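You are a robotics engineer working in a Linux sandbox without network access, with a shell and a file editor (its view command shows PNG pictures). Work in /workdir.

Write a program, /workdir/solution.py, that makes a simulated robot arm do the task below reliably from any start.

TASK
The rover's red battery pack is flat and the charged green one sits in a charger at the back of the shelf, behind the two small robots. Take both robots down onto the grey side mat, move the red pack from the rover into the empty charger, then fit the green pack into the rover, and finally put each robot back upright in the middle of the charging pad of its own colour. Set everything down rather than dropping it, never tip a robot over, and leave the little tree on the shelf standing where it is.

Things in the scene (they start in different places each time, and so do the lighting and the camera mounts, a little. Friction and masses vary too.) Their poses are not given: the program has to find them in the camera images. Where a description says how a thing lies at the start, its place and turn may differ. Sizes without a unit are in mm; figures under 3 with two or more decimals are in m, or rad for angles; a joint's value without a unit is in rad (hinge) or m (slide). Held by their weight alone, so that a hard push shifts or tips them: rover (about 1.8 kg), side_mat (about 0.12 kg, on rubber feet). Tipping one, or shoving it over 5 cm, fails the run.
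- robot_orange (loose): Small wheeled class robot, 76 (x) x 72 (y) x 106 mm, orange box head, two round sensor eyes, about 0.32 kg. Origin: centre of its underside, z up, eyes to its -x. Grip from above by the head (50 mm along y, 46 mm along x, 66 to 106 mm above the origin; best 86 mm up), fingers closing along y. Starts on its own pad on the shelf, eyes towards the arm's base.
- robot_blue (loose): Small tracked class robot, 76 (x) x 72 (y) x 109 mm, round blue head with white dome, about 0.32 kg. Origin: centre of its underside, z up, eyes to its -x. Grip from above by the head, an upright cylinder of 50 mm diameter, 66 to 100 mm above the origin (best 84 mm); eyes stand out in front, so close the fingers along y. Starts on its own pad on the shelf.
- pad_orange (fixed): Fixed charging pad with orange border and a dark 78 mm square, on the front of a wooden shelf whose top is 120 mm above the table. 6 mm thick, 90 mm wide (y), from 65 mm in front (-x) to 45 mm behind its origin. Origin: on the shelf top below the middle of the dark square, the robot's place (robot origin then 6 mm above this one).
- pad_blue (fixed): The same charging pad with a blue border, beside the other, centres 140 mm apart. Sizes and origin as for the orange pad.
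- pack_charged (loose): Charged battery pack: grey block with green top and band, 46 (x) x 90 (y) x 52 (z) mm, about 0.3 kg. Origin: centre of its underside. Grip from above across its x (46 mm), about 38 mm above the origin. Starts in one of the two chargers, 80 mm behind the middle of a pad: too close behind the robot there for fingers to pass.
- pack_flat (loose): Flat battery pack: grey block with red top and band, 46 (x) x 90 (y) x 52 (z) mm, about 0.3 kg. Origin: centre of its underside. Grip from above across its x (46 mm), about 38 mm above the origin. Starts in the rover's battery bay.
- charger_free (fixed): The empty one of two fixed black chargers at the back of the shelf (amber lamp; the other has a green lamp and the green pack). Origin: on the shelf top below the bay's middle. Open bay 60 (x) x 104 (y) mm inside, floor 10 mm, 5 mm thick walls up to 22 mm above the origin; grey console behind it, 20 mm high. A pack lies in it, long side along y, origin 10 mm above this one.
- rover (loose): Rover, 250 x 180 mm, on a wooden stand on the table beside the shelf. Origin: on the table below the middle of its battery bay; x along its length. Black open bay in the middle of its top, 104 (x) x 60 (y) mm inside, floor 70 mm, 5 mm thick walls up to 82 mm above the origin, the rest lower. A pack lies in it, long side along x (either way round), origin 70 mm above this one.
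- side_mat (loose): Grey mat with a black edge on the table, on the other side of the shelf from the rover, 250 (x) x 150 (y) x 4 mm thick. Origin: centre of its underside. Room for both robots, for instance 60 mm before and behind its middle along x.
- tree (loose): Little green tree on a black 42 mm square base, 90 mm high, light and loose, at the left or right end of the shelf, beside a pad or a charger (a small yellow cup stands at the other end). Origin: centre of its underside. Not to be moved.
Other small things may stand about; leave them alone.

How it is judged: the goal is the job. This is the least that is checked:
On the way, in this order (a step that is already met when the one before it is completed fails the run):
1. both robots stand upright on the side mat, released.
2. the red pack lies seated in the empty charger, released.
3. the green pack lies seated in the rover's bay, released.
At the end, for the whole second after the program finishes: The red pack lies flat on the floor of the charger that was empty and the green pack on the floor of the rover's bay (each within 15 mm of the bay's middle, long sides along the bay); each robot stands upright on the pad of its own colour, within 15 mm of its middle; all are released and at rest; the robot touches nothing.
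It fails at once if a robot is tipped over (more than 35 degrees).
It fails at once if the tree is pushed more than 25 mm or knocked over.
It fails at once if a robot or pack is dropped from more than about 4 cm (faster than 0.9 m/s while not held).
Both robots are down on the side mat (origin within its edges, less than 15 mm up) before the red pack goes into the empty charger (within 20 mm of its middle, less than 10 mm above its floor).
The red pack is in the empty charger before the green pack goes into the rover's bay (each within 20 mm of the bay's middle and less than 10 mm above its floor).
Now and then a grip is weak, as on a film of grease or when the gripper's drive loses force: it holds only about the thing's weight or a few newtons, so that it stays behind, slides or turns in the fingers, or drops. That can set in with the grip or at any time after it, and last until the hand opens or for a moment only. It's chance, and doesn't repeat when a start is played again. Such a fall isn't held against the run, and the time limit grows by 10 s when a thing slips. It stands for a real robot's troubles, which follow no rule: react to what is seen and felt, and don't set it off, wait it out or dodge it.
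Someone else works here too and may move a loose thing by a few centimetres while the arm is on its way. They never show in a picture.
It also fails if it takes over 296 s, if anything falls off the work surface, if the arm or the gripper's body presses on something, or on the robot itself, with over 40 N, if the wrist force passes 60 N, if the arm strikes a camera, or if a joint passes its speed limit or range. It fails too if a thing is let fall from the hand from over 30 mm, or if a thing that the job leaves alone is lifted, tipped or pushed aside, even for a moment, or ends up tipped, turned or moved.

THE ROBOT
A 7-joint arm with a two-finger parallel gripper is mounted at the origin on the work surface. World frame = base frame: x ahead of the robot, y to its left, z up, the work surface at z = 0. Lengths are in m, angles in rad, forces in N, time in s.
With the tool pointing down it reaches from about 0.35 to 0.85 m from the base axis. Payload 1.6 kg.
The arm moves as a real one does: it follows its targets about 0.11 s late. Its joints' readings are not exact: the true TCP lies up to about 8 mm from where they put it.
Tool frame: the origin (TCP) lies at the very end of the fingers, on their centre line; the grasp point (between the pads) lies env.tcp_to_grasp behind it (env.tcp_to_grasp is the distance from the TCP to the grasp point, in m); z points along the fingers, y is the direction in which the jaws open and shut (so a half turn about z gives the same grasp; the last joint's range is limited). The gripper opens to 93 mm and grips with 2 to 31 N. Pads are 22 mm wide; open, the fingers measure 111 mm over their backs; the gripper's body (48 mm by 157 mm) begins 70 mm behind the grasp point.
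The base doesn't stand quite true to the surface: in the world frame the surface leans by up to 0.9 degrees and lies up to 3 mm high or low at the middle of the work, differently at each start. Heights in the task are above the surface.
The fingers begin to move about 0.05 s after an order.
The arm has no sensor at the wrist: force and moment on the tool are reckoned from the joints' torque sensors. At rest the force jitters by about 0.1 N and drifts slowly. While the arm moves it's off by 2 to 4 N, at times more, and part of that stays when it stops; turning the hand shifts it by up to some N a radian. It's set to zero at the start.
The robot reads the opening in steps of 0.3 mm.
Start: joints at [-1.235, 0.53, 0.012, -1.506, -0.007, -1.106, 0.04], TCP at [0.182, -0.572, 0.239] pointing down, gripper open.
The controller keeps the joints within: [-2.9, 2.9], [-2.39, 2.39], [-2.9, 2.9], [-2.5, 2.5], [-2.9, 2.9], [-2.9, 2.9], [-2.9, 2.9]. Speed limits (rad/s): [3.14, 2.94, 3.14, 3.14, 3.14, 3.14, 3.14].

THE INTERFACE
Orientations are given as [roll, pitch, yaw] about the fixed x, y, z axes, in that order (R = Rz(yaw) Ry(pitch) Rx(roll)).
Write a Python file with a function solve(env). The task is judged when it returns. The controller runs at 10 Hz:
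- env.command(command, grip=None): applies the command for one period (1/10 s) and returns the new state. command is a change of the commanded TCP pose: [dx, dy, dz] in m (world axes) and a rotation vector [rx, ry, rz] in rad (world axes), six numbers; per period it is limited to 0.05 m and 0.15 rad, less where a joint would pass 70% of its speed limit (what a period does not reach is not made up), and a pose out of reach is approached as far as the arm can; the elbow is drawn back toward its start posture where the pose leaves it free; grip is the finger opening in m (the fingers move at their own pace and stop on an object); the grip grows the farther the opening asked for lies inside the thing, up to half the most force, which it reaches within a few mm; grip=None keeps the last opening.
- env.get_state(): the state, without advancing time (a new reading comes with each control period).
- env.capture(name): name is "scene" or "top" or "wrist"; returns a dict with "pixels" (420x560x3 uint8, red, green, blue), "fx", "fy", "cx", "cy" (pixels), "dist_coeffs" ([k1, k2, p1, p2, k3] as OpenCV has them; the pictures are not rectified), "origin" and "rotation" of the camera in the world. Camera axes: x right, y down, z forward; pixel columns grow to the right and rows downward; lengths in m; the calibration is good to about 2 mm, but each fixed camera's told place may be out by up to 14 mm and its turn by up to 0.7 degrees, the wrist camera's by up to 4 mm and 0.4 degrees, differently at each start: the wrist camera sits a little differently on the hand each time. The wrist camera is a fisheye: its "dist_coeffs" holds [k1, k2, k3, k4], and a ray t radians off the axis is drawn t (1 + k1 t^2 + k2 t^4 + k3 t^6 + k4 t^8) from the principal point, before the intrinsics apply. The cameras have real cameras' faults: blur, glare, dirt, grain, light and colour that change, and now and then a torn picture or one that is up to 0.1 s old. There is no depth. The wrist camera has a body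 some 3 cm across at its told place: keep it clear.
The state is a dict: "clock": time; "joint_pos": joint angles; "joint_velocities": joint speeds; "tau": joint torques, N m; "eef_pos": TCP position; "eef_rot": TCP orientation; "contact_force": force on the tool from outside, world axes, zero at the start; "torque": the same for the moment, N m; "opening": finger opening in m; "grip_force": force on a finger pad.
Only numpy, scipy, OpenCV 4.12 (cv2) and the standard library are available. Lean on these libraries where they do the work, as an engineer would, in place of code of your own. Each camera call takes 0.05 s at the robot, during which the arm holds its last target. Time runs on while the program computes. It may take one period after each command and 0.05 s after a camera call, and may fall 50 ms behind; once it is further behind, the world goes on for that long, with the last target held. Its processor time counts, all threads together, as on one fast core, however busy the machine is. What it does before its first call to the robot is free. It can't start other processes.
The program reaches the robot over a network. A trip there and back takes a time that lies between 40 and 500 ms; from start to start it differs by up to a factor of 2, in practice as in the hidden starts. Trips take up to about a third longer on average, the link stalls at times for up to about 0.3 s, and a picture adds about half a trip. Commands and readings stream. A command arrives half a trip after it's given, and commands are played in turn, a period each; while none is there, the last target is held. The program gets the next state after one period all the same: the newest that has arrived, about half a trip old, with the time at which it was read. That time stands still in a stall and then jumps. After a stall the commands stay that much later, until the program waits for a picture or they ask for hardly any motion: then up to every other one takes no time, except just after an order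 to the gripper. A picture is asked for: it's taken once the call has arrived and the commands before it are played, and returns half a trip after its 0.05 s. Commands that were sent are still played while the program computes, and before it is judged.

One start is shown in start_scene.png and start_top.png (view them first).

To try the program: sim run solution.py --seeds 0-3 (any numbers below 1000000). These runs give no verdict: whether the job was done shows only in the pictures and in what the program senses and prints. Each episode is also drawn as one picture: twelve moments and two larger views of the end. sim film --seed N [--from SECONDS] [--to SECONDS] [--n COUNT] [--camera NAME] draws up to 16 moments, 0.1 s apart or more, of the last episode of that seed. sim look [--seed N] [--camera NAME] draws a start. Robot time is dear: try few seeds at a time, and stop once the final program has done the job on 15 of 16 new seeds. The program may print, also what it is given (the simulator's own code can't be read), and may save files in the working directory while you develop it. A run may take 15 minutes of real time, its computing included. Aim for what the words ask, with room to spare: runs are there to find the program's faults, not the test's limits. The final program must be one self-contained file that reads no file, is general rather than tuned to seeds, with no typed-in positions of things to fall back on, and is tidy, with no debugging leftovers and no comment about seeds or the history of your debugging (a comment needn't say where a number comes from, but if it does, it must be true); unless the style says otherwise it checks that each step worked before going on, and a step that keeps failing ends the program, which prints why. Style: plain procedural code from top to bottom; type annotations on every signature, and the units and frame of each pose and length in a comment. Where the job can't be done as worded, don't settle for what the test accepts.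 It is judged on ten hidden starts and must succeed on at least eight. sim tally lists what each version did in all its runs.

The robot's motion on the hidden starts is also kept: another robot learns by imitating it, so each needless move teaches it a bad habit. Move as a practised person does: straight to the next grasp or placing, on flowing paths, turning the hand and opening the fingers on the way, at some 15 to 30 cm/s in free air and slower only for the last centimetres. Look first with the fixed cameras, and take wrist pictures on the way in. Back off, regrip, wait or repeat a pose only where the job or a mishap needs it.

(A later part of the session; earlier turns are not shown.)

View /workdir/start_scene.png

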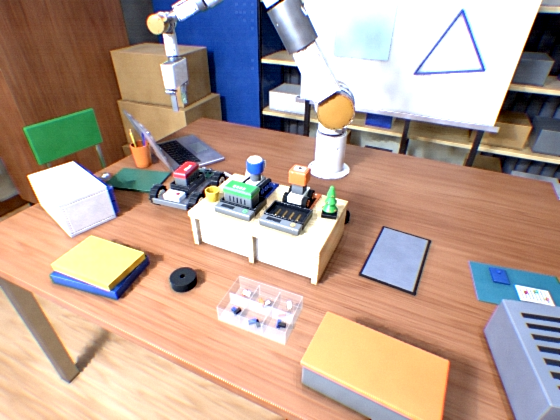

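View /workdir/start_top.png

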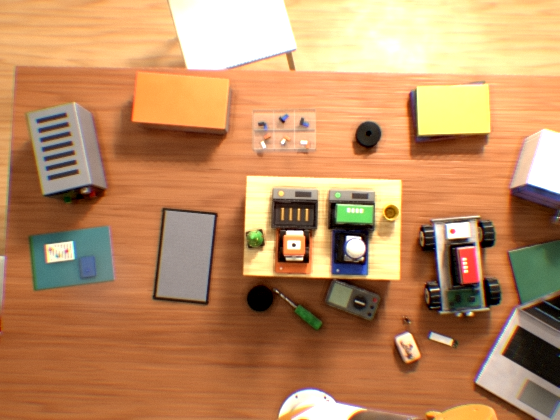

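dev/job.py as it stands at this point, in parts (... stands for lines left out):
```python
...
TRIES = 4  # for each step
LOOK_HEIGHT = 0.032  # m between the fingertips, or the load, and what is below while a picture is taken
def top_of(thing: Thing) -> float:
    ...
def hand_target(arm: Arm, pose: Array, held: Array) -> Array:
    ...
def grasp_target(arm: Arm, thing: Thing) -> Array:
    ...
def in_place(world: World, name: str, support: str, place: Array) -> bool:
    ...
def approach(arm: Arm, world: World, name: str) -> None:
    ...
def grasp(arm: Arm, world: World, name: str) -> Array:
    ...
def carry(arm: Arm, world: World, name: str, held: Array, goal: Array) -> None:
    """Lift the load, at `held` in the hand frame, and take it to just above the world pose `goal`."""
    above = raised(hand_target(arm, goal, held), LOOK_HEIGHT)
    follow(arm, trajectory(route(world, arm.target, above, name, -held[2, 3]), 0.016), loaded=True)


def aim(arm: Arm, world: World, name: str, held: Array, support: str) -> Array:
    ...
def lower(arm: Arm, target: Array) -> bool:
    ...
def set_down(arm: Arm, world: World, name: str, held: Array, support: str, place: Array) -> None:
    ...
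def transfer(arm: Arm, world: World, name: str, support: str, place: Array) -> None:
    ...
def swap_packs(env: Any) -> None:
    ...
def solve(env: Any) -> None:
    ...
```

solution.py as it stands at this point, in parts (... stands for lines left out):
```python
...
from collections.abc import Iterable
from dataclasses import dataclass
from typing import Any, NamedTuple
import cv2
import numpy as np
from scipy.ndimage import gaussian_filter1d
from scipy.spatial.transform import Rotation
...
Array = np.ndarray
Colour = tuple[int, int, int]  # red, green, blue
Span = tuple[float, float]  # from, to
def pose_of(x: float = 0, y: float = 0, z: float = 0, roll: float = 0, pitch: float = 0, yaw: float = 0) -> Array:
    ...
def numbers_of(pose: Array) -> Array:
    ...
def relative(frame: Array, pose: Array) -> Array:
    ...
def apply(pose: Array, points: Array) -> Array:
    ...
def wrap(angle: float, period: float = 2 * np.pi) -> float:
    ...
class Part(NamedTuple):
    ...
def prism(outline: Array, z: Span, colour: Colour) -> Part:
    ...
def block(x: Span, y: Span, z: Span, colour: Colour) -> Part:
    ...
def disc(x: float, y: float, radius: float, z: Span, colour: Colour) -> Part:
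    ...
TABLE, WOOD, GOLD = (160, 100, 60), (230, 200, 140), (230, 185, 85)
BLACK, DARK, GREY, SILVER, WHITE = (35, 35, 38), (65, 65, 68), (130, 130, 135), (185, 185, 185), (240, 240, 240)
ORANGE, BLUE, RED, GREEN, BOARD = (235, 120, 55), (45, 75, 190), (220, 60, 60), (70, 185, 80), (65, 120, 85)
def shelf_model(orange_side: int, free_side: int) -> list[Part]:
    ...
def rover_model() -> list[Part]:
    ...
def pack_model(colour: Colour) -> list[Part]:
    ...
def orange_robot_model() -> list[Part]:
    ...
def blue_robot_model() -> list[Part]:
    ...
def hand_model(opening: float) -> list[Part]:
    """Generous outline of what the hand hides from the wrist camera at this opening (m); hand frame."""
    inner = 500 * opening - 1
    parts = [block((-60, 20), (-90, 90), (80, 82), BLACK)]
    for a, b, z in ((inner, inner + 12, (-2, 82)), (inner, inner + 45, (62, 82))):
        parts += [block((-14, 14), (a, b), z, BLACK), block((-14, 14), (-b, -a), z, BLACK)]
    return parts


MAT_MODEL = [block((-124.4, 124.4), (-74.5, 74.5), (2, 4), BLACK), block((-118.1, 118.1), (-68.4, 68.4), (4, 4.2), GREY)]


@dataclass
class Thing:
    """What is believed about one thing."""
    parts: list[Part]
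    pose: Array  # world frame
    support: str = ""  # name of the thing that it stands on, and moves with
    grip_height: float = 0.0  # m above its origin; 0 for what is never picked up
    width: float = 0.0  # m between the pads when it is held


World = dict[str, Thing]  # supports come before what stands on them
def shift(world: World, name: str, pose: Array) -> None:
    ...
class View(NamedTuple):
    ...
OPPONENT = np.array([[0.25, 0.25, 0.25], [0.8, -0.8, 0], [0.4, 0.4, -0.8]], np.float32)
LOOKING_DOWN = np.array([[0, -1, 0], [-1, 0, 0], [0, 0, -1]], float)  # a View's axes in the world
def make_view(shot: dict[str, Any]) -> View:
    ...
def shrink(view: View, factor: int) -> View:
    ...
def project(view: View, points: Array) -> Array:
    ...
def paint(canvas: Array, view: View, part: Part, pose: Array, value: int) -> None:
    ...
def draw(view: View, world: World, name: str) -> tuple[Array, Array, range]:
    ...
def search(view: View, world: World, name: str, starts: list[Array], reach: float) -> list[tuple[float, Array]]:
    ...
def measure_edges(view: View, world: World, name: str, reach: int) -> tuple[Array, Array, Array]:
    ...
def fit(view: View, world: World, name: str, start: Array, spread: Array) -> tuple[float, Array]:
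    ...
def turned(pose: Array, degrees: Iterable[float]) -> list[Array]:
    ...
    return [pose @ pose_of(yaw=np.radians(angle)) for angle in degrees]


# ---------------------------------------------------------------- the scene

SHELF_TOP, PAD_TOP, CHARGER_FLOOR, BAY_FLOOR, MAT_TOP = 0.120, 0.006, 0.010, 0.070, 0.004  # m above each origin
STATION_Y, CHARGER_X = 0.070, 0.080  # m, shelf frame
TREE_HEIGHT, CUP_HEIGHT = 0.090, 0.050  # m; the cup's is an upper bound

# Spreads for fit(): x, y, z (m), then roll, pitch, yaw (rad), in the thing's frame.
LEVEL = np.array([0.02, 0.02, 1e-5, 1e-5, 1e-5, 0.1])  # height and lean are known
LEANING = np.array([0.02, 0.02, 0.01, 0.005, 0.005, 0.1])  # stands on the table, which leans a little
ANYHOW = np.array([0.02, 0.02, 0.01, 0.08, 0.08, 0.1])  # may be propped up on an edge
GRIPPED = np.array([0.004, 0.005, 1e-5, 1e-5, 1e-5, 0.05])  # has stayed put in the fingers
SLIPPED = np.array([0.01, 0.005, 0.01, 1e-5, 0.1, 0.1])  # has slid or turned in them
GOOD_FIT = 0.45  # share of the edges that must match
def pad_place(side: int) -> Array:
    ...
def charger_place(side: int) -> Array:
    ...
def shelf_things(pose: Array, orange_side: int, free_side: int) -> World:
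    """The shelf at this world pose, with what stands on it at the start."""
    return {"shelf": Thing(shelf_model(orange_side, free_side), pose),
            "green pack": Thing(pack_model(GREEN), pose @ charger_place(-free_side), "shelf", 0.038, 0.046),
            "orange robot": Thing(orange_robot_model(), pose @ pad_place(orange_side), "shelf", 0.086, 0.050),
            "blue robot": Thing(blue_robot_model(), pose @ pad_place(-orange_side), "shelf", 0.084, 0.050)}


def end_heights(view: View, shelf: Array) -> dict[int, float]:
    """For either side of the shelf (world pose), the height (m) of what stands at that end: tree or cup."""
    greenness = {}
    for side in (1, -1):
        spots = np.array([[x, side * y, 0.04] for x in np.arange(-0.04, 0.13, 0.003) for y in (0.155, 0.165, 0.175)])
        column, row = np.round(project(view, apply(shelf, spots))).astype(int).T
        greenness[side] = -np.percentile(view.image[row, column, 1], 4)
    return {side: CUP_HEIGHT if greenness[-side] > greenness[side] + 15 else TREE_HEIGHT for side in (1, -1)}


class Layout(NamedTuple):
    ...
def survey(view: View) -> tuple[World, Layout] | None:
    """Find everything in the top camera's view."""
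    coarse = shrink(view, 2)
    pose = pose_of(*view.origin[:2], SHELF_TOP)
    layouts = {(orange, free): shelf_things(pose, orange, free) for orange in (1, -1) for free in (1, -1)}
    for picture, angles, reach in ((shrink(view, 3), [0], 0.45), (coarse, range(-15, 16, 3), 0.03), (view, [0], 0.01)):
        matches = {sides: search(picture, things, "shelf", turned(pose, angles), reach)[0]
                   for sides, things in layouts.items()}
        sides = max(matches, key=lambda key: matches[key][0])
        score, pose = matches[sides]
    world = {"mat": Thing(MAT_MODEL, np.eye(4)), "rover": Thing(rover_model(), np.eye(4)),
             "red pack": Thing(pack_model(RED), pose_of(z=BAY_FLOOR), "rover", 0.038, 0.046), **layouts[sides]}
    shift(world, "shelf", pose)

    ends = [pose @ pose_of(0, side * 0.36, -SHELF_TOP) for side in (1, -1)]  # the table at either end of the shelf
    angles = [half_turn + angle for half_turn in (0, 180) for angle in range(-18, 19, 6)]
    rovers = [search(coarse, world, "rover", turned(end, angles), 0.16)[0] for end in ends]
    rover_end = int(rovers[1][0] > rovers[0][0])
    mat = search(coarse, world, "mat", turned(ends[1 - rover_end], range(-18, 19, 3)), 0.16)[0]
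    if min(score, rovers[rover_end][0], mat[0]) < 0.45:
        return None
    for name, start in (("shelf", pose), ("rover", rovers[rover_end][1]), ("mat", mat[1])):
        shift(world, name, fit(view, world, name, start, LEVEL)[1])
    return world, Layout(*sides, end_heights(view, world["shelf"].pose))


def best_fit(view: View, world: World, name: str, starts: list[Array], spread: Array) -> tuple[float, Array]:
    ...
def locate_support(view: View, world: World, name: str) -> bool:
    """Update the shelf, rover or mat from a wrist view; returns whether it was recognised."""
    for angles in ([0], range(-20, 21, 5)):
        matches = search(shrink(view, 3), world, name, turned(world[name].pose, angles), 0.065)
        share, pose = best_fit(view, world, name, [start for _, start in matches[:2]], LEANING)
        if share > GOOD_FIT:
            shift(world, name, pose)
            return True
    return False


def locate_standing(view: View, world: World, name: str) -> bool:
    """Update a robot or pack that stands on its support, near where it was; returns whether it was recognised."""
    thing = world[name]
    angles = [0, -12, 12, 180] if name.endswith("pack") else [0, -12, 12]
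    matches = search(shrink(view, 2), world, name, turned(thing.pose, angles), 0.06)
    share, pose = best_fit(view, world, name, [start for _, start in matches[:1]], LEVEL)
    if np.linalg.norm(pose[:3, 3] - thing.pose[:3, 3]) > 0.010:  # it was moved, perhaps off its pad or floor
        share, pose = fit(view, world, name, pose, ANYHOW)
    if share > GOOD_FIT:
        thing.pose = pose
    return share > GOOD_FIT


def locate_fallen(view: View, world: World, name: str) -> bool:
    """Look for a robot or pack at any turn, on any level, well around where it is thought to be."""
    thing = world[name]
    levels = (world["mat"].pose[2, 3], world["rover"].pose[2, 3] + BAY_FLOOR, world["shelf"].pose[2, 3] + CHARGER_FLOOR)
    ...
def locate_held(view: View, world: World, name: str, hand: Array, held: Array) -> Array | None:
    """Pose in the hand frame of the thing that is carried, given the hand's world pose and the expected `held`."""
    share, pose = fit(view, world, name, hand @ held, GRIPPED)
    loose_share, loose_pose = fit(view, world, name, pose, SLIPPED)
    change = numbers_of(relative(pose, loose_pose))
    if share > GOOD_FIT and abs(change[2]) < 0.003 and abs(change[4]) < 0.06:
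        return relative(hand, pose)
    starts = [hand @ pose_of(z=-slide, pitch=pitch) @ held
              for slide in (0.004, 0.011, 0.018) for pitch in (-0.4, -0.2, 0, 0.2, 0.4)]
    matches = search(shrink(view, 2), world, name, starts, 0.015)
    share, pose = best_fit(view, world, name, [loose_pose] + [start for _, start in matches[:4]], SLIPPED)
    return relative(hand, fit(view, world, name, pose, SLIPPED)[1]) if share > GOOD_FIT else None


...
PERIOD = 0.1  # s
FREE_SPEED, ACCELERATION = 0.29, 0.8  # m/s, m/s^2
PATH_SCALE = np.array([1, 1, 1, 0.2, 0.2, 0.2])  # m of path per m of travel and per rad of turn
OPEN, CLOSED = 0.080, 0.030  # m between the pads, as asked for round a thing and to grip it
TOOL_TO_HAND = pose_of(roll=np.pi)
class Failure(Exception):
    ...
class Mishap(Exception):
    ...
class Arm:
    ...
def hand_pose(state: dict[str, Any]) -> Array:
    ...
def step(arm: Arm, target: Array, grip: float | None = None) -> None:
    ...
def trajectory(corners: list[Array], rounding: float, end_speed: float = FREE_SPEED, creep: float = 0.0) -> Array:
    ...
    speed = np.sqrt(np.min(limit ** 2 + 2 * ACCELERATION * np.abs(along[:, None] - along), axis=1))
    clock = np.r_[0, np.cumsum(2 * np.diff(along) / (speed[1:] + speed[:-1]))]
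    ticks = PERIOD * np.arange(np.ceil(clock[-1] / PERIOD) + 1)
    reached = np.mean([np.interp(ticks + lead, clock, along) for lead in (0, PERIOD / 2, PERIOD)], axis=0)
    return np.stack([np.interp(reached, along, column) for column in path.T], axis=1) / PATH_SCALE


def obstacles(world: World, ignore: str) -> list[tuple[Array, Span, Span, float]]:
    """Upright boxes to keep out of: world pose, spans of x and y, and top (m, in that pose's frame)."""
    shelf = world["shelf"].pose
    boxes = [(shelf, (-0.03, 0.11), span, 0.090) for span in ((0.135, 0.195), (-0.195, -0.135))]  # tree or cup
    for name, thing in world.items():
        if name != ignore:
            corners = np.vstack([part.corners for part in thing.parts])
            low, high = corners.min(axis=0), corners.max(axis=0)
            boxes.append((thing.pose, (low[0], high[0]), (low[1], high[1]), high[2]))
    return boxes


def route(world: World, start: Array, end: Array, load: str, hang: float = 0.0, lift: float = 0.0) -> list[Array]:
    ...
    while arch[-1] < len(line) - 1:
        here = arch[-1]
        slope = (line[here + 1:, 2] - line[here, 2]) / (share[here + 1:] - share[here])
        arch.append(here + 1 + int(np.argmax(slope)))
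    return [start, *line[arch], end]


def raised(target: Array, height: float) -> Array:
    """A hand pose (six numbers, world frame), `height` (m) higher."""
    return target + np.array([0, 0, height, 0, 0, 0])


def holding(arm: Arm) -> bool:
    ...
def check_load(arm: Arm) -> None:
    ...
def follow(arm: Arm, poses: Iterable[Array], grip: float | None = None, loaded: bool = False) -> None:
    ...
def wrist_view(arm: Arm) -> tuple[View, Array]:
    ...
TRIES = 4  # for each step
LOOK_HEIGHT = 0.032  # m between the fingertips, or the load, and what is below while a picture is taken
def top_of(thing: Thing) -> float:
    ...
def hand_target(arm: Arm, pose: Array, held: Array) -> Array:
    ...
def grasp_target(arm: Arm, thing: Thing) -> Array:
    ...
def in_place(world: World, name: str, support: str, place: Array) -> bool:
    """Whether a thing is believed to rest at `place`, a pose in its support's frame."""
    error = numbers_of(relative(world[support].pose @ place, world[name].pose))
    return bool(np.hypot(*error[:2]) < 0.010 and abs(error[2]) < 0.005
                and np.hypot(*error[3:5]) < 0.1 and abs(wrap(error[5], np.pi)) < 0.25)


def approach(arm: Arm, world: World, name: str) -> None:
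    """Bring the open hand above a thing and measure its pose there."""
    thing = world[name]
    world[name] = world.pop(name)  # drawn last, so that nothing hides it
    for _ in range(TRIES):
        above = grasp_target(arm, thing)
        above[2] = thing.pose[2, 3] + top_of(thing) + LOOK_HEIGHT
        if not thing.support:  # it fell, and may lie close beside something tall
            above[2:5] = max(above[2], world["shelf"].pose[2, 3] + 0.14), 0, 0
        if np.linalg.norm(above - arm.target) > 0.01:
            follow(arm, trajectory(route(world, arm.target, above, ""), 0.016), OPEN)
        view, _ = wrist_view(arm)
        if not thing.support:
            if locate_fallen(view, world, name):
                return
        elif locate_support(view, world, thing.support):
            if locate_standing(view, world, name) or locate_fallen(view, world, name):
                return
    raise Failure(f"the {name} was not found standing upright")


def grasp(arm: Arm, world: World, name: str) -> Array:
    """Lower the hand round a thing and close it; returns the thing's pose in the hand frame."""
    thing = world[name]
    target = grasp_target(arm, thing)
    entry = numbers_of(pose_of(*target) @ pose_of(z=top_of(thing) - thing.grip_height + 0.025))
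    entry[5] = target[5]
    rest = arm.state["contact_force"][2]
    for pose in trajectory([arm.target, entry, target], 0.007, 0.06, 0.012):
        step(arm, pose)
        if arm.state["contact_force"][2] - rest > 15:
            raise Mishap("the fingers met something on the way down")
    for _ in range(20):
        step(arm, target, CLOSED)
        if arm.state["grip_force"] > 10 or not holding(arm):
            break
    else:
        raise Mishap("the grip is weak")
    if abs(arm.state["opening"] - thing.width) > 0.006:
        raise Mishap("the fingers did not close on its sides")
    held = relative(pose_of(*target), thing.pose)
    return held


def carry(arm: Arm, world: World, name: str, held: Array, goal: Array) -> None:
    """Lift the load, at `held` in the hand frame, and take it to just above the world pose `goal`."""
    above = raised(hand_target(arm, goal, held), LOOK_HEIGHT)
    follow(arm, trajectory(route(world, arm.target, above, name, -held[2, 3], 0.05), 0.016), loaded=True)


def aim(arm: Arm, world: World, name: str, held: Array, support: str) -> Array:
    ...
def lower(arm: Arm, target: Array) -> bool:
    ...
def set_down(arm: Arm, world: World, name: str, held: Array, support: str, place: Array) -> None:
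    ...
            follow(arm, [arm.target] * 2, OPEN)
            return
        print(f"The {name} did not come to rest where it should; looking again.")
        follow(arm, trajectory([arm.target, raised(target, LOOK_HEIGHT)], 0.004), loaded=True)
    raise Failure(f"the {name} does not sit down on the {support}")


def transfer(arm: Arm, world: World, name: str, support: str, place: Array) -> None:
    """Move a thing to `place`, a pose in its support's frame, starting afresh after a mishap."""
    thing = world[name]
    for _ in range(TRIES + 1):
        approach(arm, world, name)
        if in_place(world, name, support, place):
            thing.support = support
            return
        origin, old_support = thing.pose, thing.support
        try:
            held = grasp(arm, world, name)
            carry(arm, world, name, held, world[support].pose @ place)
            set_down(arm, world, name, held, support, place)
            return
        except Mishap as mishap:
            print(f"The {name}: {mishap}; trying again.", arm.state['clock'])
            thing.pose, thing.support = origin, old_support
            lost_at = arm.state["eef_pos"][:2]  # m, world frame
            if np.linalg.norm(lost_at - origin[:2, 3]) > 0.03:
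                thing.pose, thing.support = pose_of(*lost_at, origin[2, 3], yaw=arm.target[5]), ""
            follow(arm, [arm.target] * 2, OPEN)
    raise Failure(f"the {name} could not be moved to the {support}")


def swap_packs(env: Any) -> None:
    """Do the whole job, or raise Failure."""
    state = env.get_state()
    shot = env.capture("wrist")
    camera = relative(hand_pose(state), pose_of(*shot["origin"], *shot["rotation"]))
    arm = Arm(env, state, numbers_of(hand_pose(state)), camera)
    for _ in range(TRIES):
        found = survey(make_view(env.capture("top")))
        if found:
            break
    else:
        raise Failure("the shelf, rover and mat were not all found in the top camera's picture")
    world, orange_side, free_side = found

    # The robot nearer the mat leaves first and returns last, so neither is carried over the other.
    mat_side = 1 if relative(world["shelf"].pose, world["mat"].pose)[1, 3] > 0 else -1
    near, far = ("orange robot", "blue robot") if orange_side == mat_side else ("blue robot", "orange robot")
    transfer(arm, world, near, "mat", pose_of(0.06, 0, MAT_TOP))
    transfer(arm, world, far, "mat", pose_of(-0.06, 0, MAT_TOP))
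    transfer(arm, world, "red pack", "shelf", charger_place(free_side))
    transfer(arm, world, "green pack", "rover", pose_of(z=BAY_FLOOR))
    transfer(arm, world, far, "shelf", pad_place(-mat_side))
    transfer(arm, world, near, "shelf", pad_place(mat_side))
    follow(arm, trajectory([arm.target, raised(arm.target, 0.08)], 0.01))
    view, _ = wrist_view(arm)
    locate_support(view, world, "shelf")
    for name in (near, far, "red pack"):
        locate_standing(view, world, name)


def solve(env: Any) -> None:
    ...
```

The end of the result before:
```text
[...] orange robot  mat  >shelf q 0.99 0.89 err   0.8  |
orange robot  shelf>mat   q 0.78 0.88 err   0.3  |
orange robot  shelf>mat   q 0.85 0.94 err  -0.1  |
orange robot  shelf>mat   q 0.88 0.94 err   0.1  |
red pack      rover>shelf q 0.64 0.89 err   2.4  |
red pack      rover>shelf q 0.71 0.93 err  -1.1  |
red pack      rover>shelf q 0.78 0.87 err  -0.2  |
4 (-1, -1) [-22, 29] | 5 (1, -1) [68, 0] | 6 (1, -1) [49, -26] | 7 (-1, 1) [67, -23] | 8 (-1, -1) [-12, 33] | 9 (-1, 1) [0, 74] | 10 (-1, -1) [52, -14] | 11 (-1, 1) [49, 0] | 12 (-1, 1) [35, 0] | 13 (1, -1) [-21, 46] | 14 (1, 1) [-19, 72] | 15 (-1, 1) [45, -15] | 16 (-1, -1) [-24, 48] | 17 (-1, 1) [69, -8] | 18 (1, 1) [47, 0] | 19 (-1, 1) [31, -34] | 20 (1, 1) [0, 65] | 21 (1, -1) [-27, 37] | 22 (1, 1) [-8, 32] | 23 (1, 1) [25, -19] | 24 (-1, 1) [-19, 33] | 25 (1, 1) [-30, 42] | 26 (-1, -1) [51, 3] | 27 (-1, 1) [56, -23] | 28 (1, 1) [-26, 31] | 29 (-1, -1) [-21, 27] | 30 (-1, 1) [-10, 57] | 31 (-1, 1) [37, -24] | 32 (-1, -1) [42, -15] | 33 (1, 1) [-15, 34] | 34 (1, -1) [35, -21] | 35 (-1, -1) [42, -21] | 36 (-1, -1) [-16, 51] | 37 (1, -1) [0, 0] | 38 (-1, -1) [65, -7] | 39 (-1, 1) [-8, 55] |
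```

```bash
cd /workdir/dev; cat > ed.py <<'E'
s=open('/workdir/solution.py').read()
def r(a,b):
    global s
    assert a in s,a
    s=s.replace(a,b)
def cut(a,b,new):
    global s
    i=s.index(a);j=s.index(b,i) if b else len(s);s=s[:i]+new+s[j:]
def done(): open('/workdir/solution.py','w').write(s)
E
python3 - <<'E'
exec(open('ed.py').read())
r('TREE_HEIGHT, CUP_HEIGHT = 0.090, 0.050  # m; the cup\'s is an upper bound\n','')
r('''    width: float = 0.0  # m between the pads when it is held
''','''    width: float = 0.0  # m between the pads when it is held
    keep_out: tuple[Part, ...] = ()  # room taken by other things on it
''')
cut('def end_heights','    coarse = shrink(view, 2)','''def shelf_ends(view: View, shelf: Array) -> tuple[Part, ...]:
    """Room to leave for the tree and the cup, given the shelf's world pose; in doubt, either end may hold the tree."""
    green = {}
    for side in (1, -1):
        spots = np.array([[x, side * y, 40] for x in range(-40, 130, 3) for y in (155, 165, 175)]) / 1000  # shelf frame
        column, row = np.round(project(view, apply(shelf, spots))).astype(int).T
        green[side] = max(0, -np.percentile(view.image[row, column, 1], 4))
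    return tuple(block((-30, 110), (165 * side - 30, 165 * side + 30),
                       (0, 50 if green[-side] > green[side] + 15 else 90), GREEN) for side in (1, -1))


def survey(view: View) -> tuple[World, int, int] | None:
    """Find everything in the top camera's view; also returns the sides of the orange pad and the free charger."""
''')
r('    return world, Layout(*sides, end_heights(view, world["shelf"].pose))\n','    world["shelf"].keep_out = shelf_ends(view, world["shelf"].pose)\n    return world, *sides\n')
r('''    if np.linalg.norm(pose[:3, 3] - thing.pose[:3, 3]) > 0.010:  # it was moved, perhaps off its pad or floor
        share, pose = fit(view, world, name, pose, ANYHOW)
''','''    propped_share, propped = fit(view, world, name, pose, ANYHOW)
    if propped_share > share + (0.15 if distance(pose, thing.pose) < 0.010 else 0.03):  # on a pad's or bay's edge
        share, pose = propped_share, propped
''')
r('''def wrap(''','''def distance(a: Array, b: Array) -> float:
    """Horizontal distance (m) between two world poses."""
    return float(np.linalg.norm(a[:2, 3] - b[:2, 3]))


def wrap(''')
r('''    if share > GOOD_FIT:
        thing.pose = fit(view, world, name, pose, ANYHOW)[1]
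    return share > GOOD_FIT
''','''    share, pose = fit(view, world, name, pose, ANYHOW)
    found = share > GOOD_FIT + 0.1 and pose[2, 2] > np.cos(0.5)
    if found:
        thing.pose = pose
    return found
''')
r('abs(change[2]) < 0.003 and','abs(change[2]) < 0.0035 and')
cut('def obstacles','def raised','''def skyline(world: World, points: Array, radius: float, ignore: str = "") -> Array:
    """World z (m) of the tallest thing within `radius` (m) of each point (m, world frame), leaving one thing out."""
    tops = np.full(len(points), world["mat"].pose[2, 3])
    for name, thing in world.items():
        if name == ignore:
            continue
        local = apply(np.linalg.inv(thing.pose), points)[:, :2]
        for corners in [np.vstack([part.corners for part in thing.parts]), *(part.corners for part in thing.keep_out)]:
            low, high = corners.min(axis=0), corners.max(axis=0)
            near = np.linalg.norm(local - np.clip(local, low[:2], high[:2]), axis=1) < radius
            tops[near] = np.maximum(tops[near], thing.pose[2, 3] + high[2])
    return tops


def route(world: World, start: Array, end: Array, load: str = "", hang: float = 0.0) -> list[Array]:
    """Corners of the lowest arch from one hand pose to another (six numbers, world frame) that clears everything.

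    `load` names the thing in the hand, which reaches `hang` (m) below the TCP.
    """
    share = np.linspace(0, 1, 60)
    line = start + share[:, None] * (end - start)
    line[:, 2] = np.maximum(line[:, 2], skyline(world, line[:, :3], 0.062, load) + hang + 0.022)
    if load:  # straight up first: fingers that slip off must not drag it sideways
        line[0, 2] = max(line[0, 2], start[2] + 0.05)
    arch = [0]
    while arch[-1] < len(line) - 1:
        here = arch[-1]
        slope = (line[here + 1:, 2] - line[here, 2]) / (share[here + 1:] - share[here])
        arch.append(here + 1 + int(np.argmax(slope)))
    return [start, *line[arch], end]


''')
r('route(world, arm.target, above, ""), 0.016','route(world, arm.target, above), 0.016')
r('-held[2, 3], 0.05)','-held[2, 3])')
r('''    return bool(np.hypot(*error[:2]) < 0.010 and abs(error[2]) < 0.005''','''    return bool(np.hypot(*error[:2]) < (0.025 if support == "mat" else 0.010) and abs(error[2]) < 0.005''')
r('''    entry = numbers_of(pose_of''','''    body = np.array([[x, y, 0.080] for x in (-0.024, 0.024) for y in np.linspace(-0.079, 0.079, 9)])  # m, hand frame
    body = apply(pose_of(*target), body)
    if np.any(skyline(world, body, 0.003, name) > body[:, 2] + 0.02):
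        raise Failure(f"the {name} lies where the gripper has no room")
    entry = numbers_of(pose_of''')
r('''    held = relative(pose_of(*target), thing.pose)
    return held
''','''    return relative(pose_of(*target), thing.pose)
''')
cut('def transfer','def swap_packs','''def transfer(arm: Arm, world: World, name: str, support: str, place: Array) -> None:
    """Move a thing to `place`, a pose in its support's frame, starting afresh after a mishap."""
    thing = world[name]
    for _ in range(TRIES):
        approach(arm, world, name)
        if in_place(world, name, support, place):
            thing.support = support
            return
        origin = thing.pose, thing.support
        try:
            held = grasp(arm, world, name)
            carry(arm, world, name, held, world[support].pose @ place)
            set_down(arm, world, name, held, support, place)
            return
        except Mishap as mishap:
            print(f"The {name}: {mishap}; trying again.")
            hand = hand_pose(arm.state)
            thing.pose, thing.support = pose_of(*hand[:2, 3], origin[0][2, 3], yaw=arm.target[5]), ""
            for pose, below in (origin, (world[support].pose @ place, support)):
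                if distance(hand, pose) < 0.03:
                    thing.pose, thing.support = pose, below
            follow(arm, [arm.target] * 2, OPEN)
    raise Failure(f"the {name} could not be moved to the {support}")


def misplaced(arm: Arm, world: World, places: dict[str, Array]) -> list[str]:
    """Lift the hand clear and name those things that are not seen at their places (poses in the shelf frame)."""
    follow(arm, trajectory([arm.target, raised(arm.target, 0.08)], 0.01), OPEN)
    for _ in range(TRIES):
        view, _ = wrist_view(arm)
        if locate_support(view, world, "shelf"):
            return [name for name, place in places.items()
                    if not (locate_standing(view, world, name) and in_place(world, name, "shelf", place))]
    raise Failure("the shelf was not recognised in the last check")


''')
cut('    transfer(arm, world, near, "mat"','def solve','''    places = {far: pad_place(-mat_side), near: pad_place(mat_side), "red pack": charger_place(free_side)}
    transfer(arm, world, near, "mat", pose_of(0.06, 0, MAT_TOP))
    transfer(arm, world, far, "mat", pose_of(-0.06, 0, MAT_TOP))
    transfer(arm, world, "red pack", "shelf", places["red pack"])
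    transfer(arm, world, "green pack", "rover", pose_of(z=BAY_FLOOR))
    transfer(arm, world, far, "shelf", places[far])
    transfer(arm, world, near, "shelf", places[near])

    wrong = misplaced(arm, world, places)
    if "red pack" in wrong:
        raise Failure("the red pack is not seen seated in its charger")
    for name in wrong:
        transfer(arm, world, name, "shelf", places[name])
        if misplaced(arm, world, {name: places[name]}):
            raise Failure(f"the {name} does not stay on its pad")


''')
r('''        if share > GOOD_FIT:
            shift(world, name, pose)
            return True
    return False
''','''        if share > GOOD_FIT:
            error = pose[:3, 3] - world[name].pose[:3, 3]  # m, world frame
            shift(world, name, pose)
            if not any(thing.seen_closely for thing in world.values()):  # the top camera's error is common to all
                for other in {"shelf", "rover", "mat"} - {name}:
                    shift(world, other, pose_of(*error) @ world[other].pose)
            world[name].seen_closely = True
            return True
    return False
''')
r('''    keep_out: tuple[Part, ...] = ()  # room taken by other things on it
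''','''    keep_out: tuple[Part, ...] = ()  # room taken by other things on it
    seen_closely: bool = False  # by the wrist camera
''')
done()
E
cd ..; time sim run dev/rec.py --seeds 12-17 > data/o1.txt; cat data/o1.txt
```

```text
seed 12: ran (71.46 s, 1.95 s of it while the program computed)
  peaks (forces smoothed over 0.04 s; joint_speed as a share of its limit): {'wrist_N': 11.14, 'joint_speed': 0.22}
  printed:
      5.5 supp shelf [0.83]  465.2 121.4 120.8 -0.5 0.1 -3.9
      5.5 stan blue robot [0.84, 0.85]  -2.5 72.2 6.0 -0.0 -0.0 2.5
    The blue robot: it slipped out of the fingers; trying again.
     10.1 supp shelf [0.83]  465.1 121.2 120.9 -0.5 0.1 -3.9
     10.1 stan blue robot [0.88, 0.85]  -2.4 73.0 6.0 -0.0 -0.0 3.0
     15.1 held blue robot [0.61, 0.69]  0.1 1.0 -72.5 -0.0 -0.0 -1.5
     15.1 supp mat [0.99]  446.8 454.0 -1.7 0.0 -0.0 4.7
       touch 0.6 7.1 -0.7
     19.9 supp shelf [0.89]  465.8 122.0 120.5 -0.5 -0.0 -3.9
     19.9 stan orange robot [0.9, 0.9]  1.7 -69.4 6.0 -0.0 0.0 -0.7
     25.0 held orange robot [0.68, 0.72]  -0.1 0.8 -74.5 0.0 -0.0 0.3
     25.0 supp mat [0.99]  447.5 452.6 -2.1 -0.0 -0.1 4.7
       touch 0.0 6.1 -0.7
     30.9 supp rover [0.67]  472.8 -273.8 2.9 -0.2 -0.1 -2.4
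     30.9 stan red pack [0.93, 0.93]  1.6 0.8 70.0 0.0 0.0 0.1
     36.3 held red pack [0.79, 0.84]  0.3 0.9 -26.5 0.0 -0.0 0.1
     36.3 supp shelf [0.93]  462.0 122.7 120.9 -0.6 -0.1 -4.0
       touch -0.4 8.8 -0.7
     40.1 supp shelf [0.9]  463.0 123.3 120.9 -0.7 0.2 -3.9
     40.1 stan green pack [0.78, 0.79]  77.3 -73.2 10.0 0.0 -0.0 -91.6
     45.1 held green pack [0.68, 0.69]  0.5 0.7 -26.5 0.0 -0.0 179.9
     45.1 supp rover [0.77]  472.8 -273.9 3.4 -0.2 -0.1 -2.4
       touch 0.6 11.7 -0.7
     50.8 supp mat [0.97]  447.4 452.5 -2.1 -0.1 -0.2 4.7
     50.8 stan orange robot [0.86, 0.85]  -59.2 1.4 4.0 -0.0 -0.0 -1.0
     56.0 held orange robot [0.78, 0.78]  -0.0 0.7 -74.5 -0.0 -0.0 -0.2
     56.0 supp shelf [0.93]  465.9 121.9 120.7 -0.6 0.1 -4.0
       touch 0.9 5.5 -0.7
     60.7 supp mat [0.98]  446.8 453.9 -2.2 -0.1 -0.2 4.7
     60.7 stan blue robot [0.82, 0.85]  61.3 -0.4 4.0 -0.0 -0.0 -0.1
     65.7 held blue robot [0.59, 0.61]  -0.2 0.7 -72.5 -0.0 -0.0 -0.6
     65.7 supp shelf [0.8]  465.2 121.0 120.8 -0.6 0.0 -3.9
       touch 0.8 10.5 -0.7
     69.0 supp shelf [0.82]  465.2 121.1 120.8 -0.6 0.0 -4.0
     69.0 stan orange robot [0.6, 0.66]  0.1 -70.8 6.0 0.0 -0.0 0.6
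     69.0 stan blue robot [0.91, 0.88]  0.1 69.1 6.0 0.0 -0.0 1.6
     69.0 stan red pack [1.0, 1.0]  78.9 69.5 10.0 -0.0 -0.0 89.7
    Done.
    /workdir/data/run_221541960.pkl
seed 13: ran (74.97 s, 1.89 s of it while the program computed)
  peaks (forces smoothed over 0.04 s; joint_speed as a share of its limit): {'wrist_N': 12.51, 'joint_speed': 0.2}; upsets: ['side_mat was moved 32 mm at 10.7 s']
  printed:
      5.5 supp shelf [0.83]  558.0 -3.0 118.6 -0.1 0.7 -3.2
      5.5 stan blue robot [0.81, 0.77]  -2.7 -72.4 6.0 0.0 -0.0 2.7
     11.0 held blue robot [0.6, 0.61]  0.3 -1.6 -72.5 0.0 -0.0 2.7
     11.0 supp mat [0.95]  487.4 -419.4 -1.7 0.0 0.1 -6.1
       touch -0.3 4.7 -2.2
     17.1 supp shelf [0.86]  557.2 -4.0 120.1 -0.2 0.8 -3.2
     17.1 stan orange robot [0.9, 0.9]  2.1 66.3 6.0 0.0 0.0 4.4
     23.1 held orange robot [0.81, 0.82]  0.2 -1.6 -74.5 0.0 0.0 0.1
     23.1 supp mat [0.99]  486.7 -420.0 -1.5 0.0 0.3 -6.1
       touch 1.2 15.7 -0.7
     29.5 supp rover [0.69]  514.9 345.8 0.7 -0.2 0.1 1.8
     29.5 stan red pack [0.95, 0.95]  1.1 2.0 70.0 0.0 0.0 0.3
     35.2 held red pack [0.95, 0.95]  0.2 -1.6 -26.5 0.0 0.0 -0.0
     35.2 supp shelf [0.95]  555.3 -1.1 119.4 -0.4 1.1 -3.1
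       touch 0.5 6.4 -0.7
     39.3 supp shelf [0.92]  554.5 -1.8 120.6 -0.4 1.2 -3.1
     39.3 stan green pack [0.95, 0.9]  80.1 70.5 10.0 0.0 0.0 -89.2
     44.9 held green pack [0.95, 0.94]  -0.6 -1.6 -26.5 0.0 0.0 0.0
     44.9 supp rover [0.83]  514.9 345.8 0.8 -0.2 0.1 1.9
       touch 0.2 7.1 -0.7
     51.3 supp mat [0.99]  486.6 -420.2 -1.2 0.0 0.5 -6.1
     51.3 stan orange robot [0.83, 0.83]  -59.5 -0.3 4.0 0.0 0.0 0.1
     56.9 held orange robot [0.75, 0.82]  -0.1 -1.7 -74.5 0.0 0.0 0.3
     56.9 supp shelf [0.91]  557.1 -3.9 120.2 -0.2 0.9 -3.1
       touch -0.1 4.4 -2.2
     62.6 supp mat [1.0]  487.2 -419.7 -1.7 0.0 0.5 -6.1
     62.6 stan blue robot [0.88, 0.9]  61.1 1.8 4.0 0.0 0.0 -3.0
     68.2 held blue robot [0.68, 0.69]  -0.5 -1.6 -72.5 0.0 -0.0 -0.1
     68.2 supp shelf [0.87]  557.9 -2.8 118.8 -0.1 0.8 -3.1
       touch -0.1 6.2 -0.7
     72.0 supp shelf [0.88]  558.0 -3.2 119.0 -0.2 0.9 -3.1
     72.0 stan orange robot [0.68, 0.73]  -0.0 70.1 6.0 -0.0 -0.0 -0.4
     72.0 stan blue robot [0.92, 0.92]  -0.1 -70.5 6.0 0.0 -0.0 -0.1
     72.0 stan red pack [1.0, 1.0]  79.8 -70.7 10.0 -0.0 0.0 -90.1
    Done.
    /workdir/data/run_221534567.pkl
seed 14: ran (64.23 s, 1.9 s of it while the program computed)
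  peaks (forces smoothed over 0.04 s; joint_speed as a share of its limit): {'wrist_N': 9.78, 'joint_speed': 0.24}
  printed:
      5.0 supp shelf [0.74]  494.8 -23.1 119.1 -0.1 0.1 2.4
      5.0 stan orange robot [0.84, 0.88]  -3.5 67.5 6.0 -0.0 0.0 -3.4
      9.7 held orange robot [0.82, 0.81]  0.6 -0.5 -74.5 0.0 0.0 0.3
      9.7 supp mat [0.99]  445.0 343.7 -3.1 0.0 -0.0 1.4
       touch 1.0 5.3 -0.7
     14.2 supp shelf [0.87]  495.5 -22.1 118.9 -0.3 0.2 2.4
     14.2 stan blue robot [0.82, 0.83]  -3.3 -67.1 6.0 0.0 -0.0 5.3
     19.4 held blue robot [0.65, 0.71]  0.2 -0.3 -72.5 0.0 -0.0 -0.1
     19.4 supp mat [0.98]  445.5 342.6 -3.3 -0.0 -0.1 1.4
       touch 0.9 11.2 -0.7
     25.1 supp rover [0.6]  438.5 -369.0 0.0 -0.0 -0.3 -6.2
     25.1 stan red pack [0.95, 0.93]  -1.9 1.2 70.0 0.0 0.0 0.6
     30.4 held red pack [0.85, 0.91]  0.2 -0.4 -26.5 0.0 0.0 -0.0
     30.4 supp shelf [0.79]  496.0 -23.8 119.3 -0.4 0.4 2.3
       touch 0.3 7.6 -0.7
     34.1 supp shelf [0.9]  496.8 -22.8 119.6 -0.4 0.5 2.4
     34.1 stan green pack [0.79, 0.79]  81.8 -66.8 10.0 -0.0 -0.0 -89.1
     39.1 held green pack [0.74, 0.76]  0.7 -0.5 -26.5 0.0 -0.0 180.0
     39.1 supp rover [0.75]  438.3 -369.2 0.6 -0.1 -0.3 -6.2
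       touch 0.6 10.6 -0.7
     44.7 supp mat [0.97]  445.3 342.6 -3.2 -0.1 -0.1 1.4
     44.7 stan blue robot [0.84, 0.83]  -59.6 0.7 4.0 -0.0 -0.0 -1.8
     49.6 held blue robot [0.62, 0.68]  -0.1 -0.3 -72.5 -0.0 -0.0 0.1
     49.6 supp shelf [0.93]  495.6 -22.3 119.0 -0.3 0.2 2.3
       touch 0.8 11.9 -0.7
     54.2 supp mat [0.98]  445.0 343.8 -3.5 -0.1 -0.2 1.3
     54.2 stan orange robot [0.91, 0.89]  60.6 0.8 4.0 -0.0 -0.0 -0.5
     58.8 held orange robot [0.78, 0.82]  -0.3 -0.5 -74.5 -0.0 0.0 0.2
     58.8 supp shelf [0.8]  494.8 -23.5 119.0 -0.4 0.1 2.4
       touch 0.6 8.0 -0.7
     62.0 supp shelf [0.79]  494.9 -23.2 119.1 -0.3 0.2 2.3
     62.0 stan blue robot [0.66, 0.7]  -0.2 -70.6 6.0 0.0 -0.0 -1.1
     62.0 stan orange robot [0.93, 0.91]  0.2 69.2 6.0 0.0 -0.0 0.1
     62.0 stan red pack [1.0, 1.0]  79.6 69.2 10.0 0.0 -0.0 90.0
    Done.
    /workdir/data/run_221522330.pkl
seed 15: ran (77.09 s, 2.08 s of it while the program computed)
  peaks (forces smoothed over 0.04 s; joint_speed as a share of its limit): {'wrist_N': 8.9, 'joint_speed': 0.24}
  printed:
      5.3 supp shelf [0.81]  499.7 71.5 118.2 0.4 0.7 -5.1
      5.3 stan orange robot [0.88, 0.91]  1.1 -71.8 6.0 0.0 0.0 -2.0
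     10.6 held orange robot [0.84, 0.83]  1.3 4.1 -74.5 0.0 -0.0 0.4
     10.6 supp mat [0.98]  449.2 -318.0 -5.8 0.0 0.0 0.9
       touch 0.6 8.8 -0.7
     15.9 supp shelf [0.85]  499.1 70.3 118.7 0.6 0.7 -5.2
     15.9 stan blue robot [0.91, 0.92]  1.4 68.3 6.0 0.0 -0.0 -3.5
    The blue robot: it slipped out of the fingers; trying again.
     21.3 supp shelf [0.84]  499.4 70.3 118.7 0.6 0.8 -5.1
     21.3 stan blue robot [0.9, 0.88]  1.3 68.3 6.0 0.0 -0.0 -4.2
     26.9 held blue robot [0.66, 0.72]  0.5 4.4 -72.5 -0.0 -0.0 0.3
     26.9 supp mat [0.98]  448.9 -318.3 -6.4 0.1 0.2 0.7
       touch 0.9 5.9 -0.7
     33.0 supp rover [0.67]  464.1 424.0 1.9 0.1 -0.0 -1.5
     33.0 stan red pack [0.94, 0.94]  -1.1 -4.1 70.0 0.0 0.0 -0.2
     38.9 held red pack [0.9, 0.9]  0.7 4.0 -26.5 0.0 0.0 -0.1
     38.9 supp shelf [0.82]  503.1 65.7 118.6 0.4 0.2 -5.1
       touch 0.6 6.3 -0.7
     43.0 supp shelf [0.89]  503.8 66.5 118.7 0.7 0.2 -5.1
     43.0 stan green pack [0.91, 0.91]  77.7 -71.1 10.0 -0.0 0.0 -90.9
     48.7 held green pack [0.58, 0.93, 0.93, 0.93, 0.93, 0.93, 0.93, 0.93]  0.2 4.1 -30.9 -0.0 -0.1 -0.2
     48.7 supp rover [0.79]  464.3 424.1 1.9 0.1 -0.0 -1.5
       touch 0.9 4.8 -0.7
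     55.0 supp mat [0.99]  448.5 -318.3 -6.1 0.2 0.4 0.8
     55.0 stan blue robot [0.78, 0.86]  -60.4 -0.8 4.0 0.0 0.0 1.7
     60.4 held blue robot [0.54, 0.47]  0.6 4.3 -72.5 0.0 0.0 -0.1
     60.4 supp shelf [0.84]  499.3 70.3 118.6 0.6 0.6 -5.2
       touch 0.8 10.6 -0.7
     65.8 supp mat [1.0]  448.9 -317.9 -5.3 0.2 0.4 0.8
     65.8 stan orange robot [0.85, 0.88]  60.2 -1.4 4.0 0.0 0.0 -0.1
     71.0 held orange robot [0.77, 0.8]  0.5 3.9 -74.5 0.0 0.0 0.7
     71.0 supp shelf [0.91]  500.0 71.3 118.4 0.6 0.8 -5.2
       touch 1.0 4.8 -0.7
     74.3 supp shelf [0.88]  499.7 71.2 118.8 0.5 0.9 -5.2
     74.3 stan blue robot [0.67, 0.72]  -1.1 70.5 6.0 -0.0 -0.0 0.8
     74.3 stan orange robot [0.93, 0.9]  -0.1 -69.7 6.0 -0.0 0.0 -0.8
     74.3 stan red pack [0.97, 0.95]  80.3 69.9 10.0 0.0 0.0 -90.0
    Done.
    /workdir/data/run_221549147.pkl
seed 16: ran (68.53 s, 2.05 s of it while the program computed)
  peaks (forces smoothed over 0.04 s; joint_speed as a share of its limit): {'wrist_N': 13.87, 'joint_speed': 0.23}; upsets: ['side_mat was moved 20 mm at 9.8 s']
  printed:
      5.3 supp shelf [0.73]  452.8 -15.7 123.6 -0.5 0.6 -2.3
      5.3 stan blue robot [0.84, 0.81]  0.4 67.0 6.0 0.0 0.0 2.2
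     10.2 held blue robot [0.66, 0.7]  0.7 1.2 -72.5 -0.0 -0.0 -1.5
     10.2 supp mat [0.99]  428.5 349.8 1.1 0.0 0.0 1.2
       touch 0.4 4.5 -0.7
     15.2 supp shelf [0.86]  453.6 -14.7 123.3 -0.7 0.8 -2.4
     15.2 stan orange robot [0.86, 0.87]  -1.6 -68.2 6.0 0.0 -0.0 1.6
     20.4 held orange robot [0.79, 0.75]  0.1 1.1 -74.5 0.0 -0.0 0.0
     20.4 supp mat [0.99]  428.8 348.8 1.3 -0.1 0.1 1.2
       touch 0.9 12.0 -0.7
     26.4 supp rover [0.66]  444.2 -366.8 5.4 -0.4 0.1 -3.3
     26.4 stan red pack [0.93, 0.92]  -3.4 3.4 70.0 0.0 0.0 -1.5
     31.8 held red pack [0.92, 0.95]  0.5 1.2 -26.5 0.0 0.0 0.1
     31.8 supp shelf [0.83]  454.7 -16.8 123.6 -0.6 0.7 -2.3
       touch -0.0 7.5 -0.7
     35.8 supp shelf [0.85]  453.6 -17.7 124.4 -0.9 0.7 -2.5
     35.8 stan green pack [0.93, 0.93]  82.1 67.2 10.0 0.0 -0.0 -88.6
     41.1 held green pack [0.68, 0.68]  0.4 1.1 -26.5 0.0 -0.0 179.7
     41.1 supp rover [0.76]  444.4 -366.9 5.4 -0.4 0.2 -3.1
       touch 0.4 9.4 -0.7
     47.0 supp mat [0.99]  428.5 348.7 1.5 -0.2 0.2 1.1
     47.0 stan orange robot [0.84, 0.87]  -59.7 0.4 4.0 -0.0 0.0 -0.5
     52.5 held orange robot [0.75, 0.72]  -0.0 1.2 -74.5 -0.0 -0.0 0.3
     52.5 supp shelf [0.88]  453.7 -14.4 123.3 -0.7 0.8 -2.4
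       touch -0.5 6.3 -2.2
     57.7 supp mat [1.0]  428.5 350.0 1.4 -0.2 0.3 1.1
     57.7 stan blue robot [0.85, 0.84]  60.7 -0.2 4.0 -0.0 0.0 -0.1
     62.5 held blue robot [0.55, 0.67]  -0.1 1.3 -72.5 -0.0 0.0 -0.2
     62.5 supp shelf [0.74]  453.0 -15.7 124.1 -0.8 0.8 -2.3
       touch 0.6 13.9 -0.7
     66.0 supp shelf [0.77]  452.9 -15.8 124.1 -0.7 0.9 -2.4
     66.0 stan orange robot [0.59, 0.67]  -0.2 -70.7 6.0 0.0 -0.0 0.1
     66.0 stan blue robot [0.9, 0.88]  -0.6 68.9 6.0 0.0 -0.0 1.4
     66.0 stan red pack [0.95, 0.94]  79.7 -70.8 10.0 0.0 0.0 89.8
    Done.
    /workdir/data/run_221603062.pkl
seed 17: ran (77.26 s, 2.06 s of it while the program computed)
  peaks (forces smoothed over 0.04 s; joint_speed as a share of its limit): {'wrist_N': 10.19, 'joint_speed': 0.25}
  printed:
      5.6 supp shelf [0.71]  512.1 12.1 121.6 0.2 0.2 -2.3
      5.6 stan blue robot [0.82, 0.82]  1.7 68.8 6.0 0.0 0.0 1.5
     11.1 held blue robot [0.66, 0.68]  0.8 1.1 -72.5 -0.0 -0.0 -1.2
     11.1 supp mat [0.98]  476.1 386.9 5.5 0.0 -0.0 -7.7
       touch 0.2 4.6 -0.7
     16.8 supp shelf [0.87]  513.3 13.3 120.9 0.2 0.3 -2.4
     16.8 stan orange robot [0.9, 0.86]  1.3 -71.3 6.0 0.0 0.0 -1.2
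    The orange robot: it slipped out of the fingers; trying again.
     21.9 supp shelf [0.88]  513.3 13.2 121.0 0.2 0.3 -2.4
     21.9 stan orange robot [0.9, 0.95]  1.4 -72.6 6.0 0.0 0.0 -1.5
     27.7 held orange robot [0.75, 0.82]  -0.0 1.0 -74.5 0.0 0.0 0.2
     27.7 supp mat [0.97]  476.2 385.2 5.8 0.0 -0.1 -7.7
       touch 1.0 5.5 -0.7
     33.8 supp rover [0.58]  460.6 -329.6 -3.0 0.3 0.0 1.6
     33.8 stan red pack [0.94, 0.91]  -1.9 -3.1 70.0 0.0 0.0 0.3
     39.4 held red pack [0.85, 0.91]  0.3 1.0 -26.5 0.0 -0.0 -0.1
     39.4 supp shelf [0.91]  508.4 15.8 121.3 0.5 0.2 -2.4
       touch 0.3 4.6 -0.7
     43.5 supp shelf [0.85]  509.7 16.3 121.2 0.6 0.2 -2.3
     43.5 stan green pack [0.78, 0.77]  77.8 -68.9 10.0 0.0 -0.0 -90.0
     48.7 held green pack [0.9, 0.89]  0.9 1.1 -26.5 -0.0 -0.0 -179.9
     48.7 supp rover [0.76]  460.6 -329.5 -3.0 0.3 0.0 1.6
       touch 0.8 8.7 -0.7
     54.8 supp mat [0.99]  476.2 385.0 5.9 0.1 -0.1 -7.7
     54.8 stan orange robot [0.91, 0.88]  -59.6 0.3 4.0 0.0 0.0 -0.7
     60.4 held orange robot [0.79, 0.81]  -0.5 1.0 -74.5 0.0 0.0 0.8
     60.4 supp shelf [0.87]  513.2 13.4 121.0 0.3 0.3 -2.4
       touch -0.2 6.9 -2.2
     65.6 supp mat [0.99]  476.2 386.6 5.4 0.1 -0.1 -7.7
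     65.6 stan blue robot [0.84, 0.85]  60.8 -0.6 4.0 0.0 -0.0 -0.7
     71.0 held blue robot [0.52, 0.57]  -0.2 1.2 -72.5 0.0 -0.0 0.7
     71.0 supp shelf [0.74]  512.2 12.2 121.8 0.3 0.2 -2.3
       touch 0.6 5.3 -0.7
     74.5 supp shelf [0.8]  512.2 12.1 121.8 0.3 0.1 -2.3
     74.5 stan orange robot [0.67, 0.75]  0.7 -70.3 6.0 0.0 0.0 -1.3
     74.5 stan blue robot [0.86, 0.86]  0.1 69.5 6.0 0.0 0.0 -0.3
     74.5 stan red pack [0.99, 0.99]  80.3 69.5 10.0 -0.0 -0.0 89.9
    Done.
    /workdir/data/run_221635983.pkl
seed 12 drawn, picture: /workdir/pics/film_12_12.png
seed 13 drawn, picture: /workdir/pics/film_12_13.png
seed 14 drawn, picture: /workdir/pics/film_12_14.png
seed 15 drawn, picture: /workdir/pics/film_12_15.png
seed 16 drawn, picture: /workdir/pics/film_12_16.png
seed 17 drawn, picture: /workdir/pics/film_12_17.png
6 run

real	3m15.732s
user	0m0.035s
sys	0m0.004s
```

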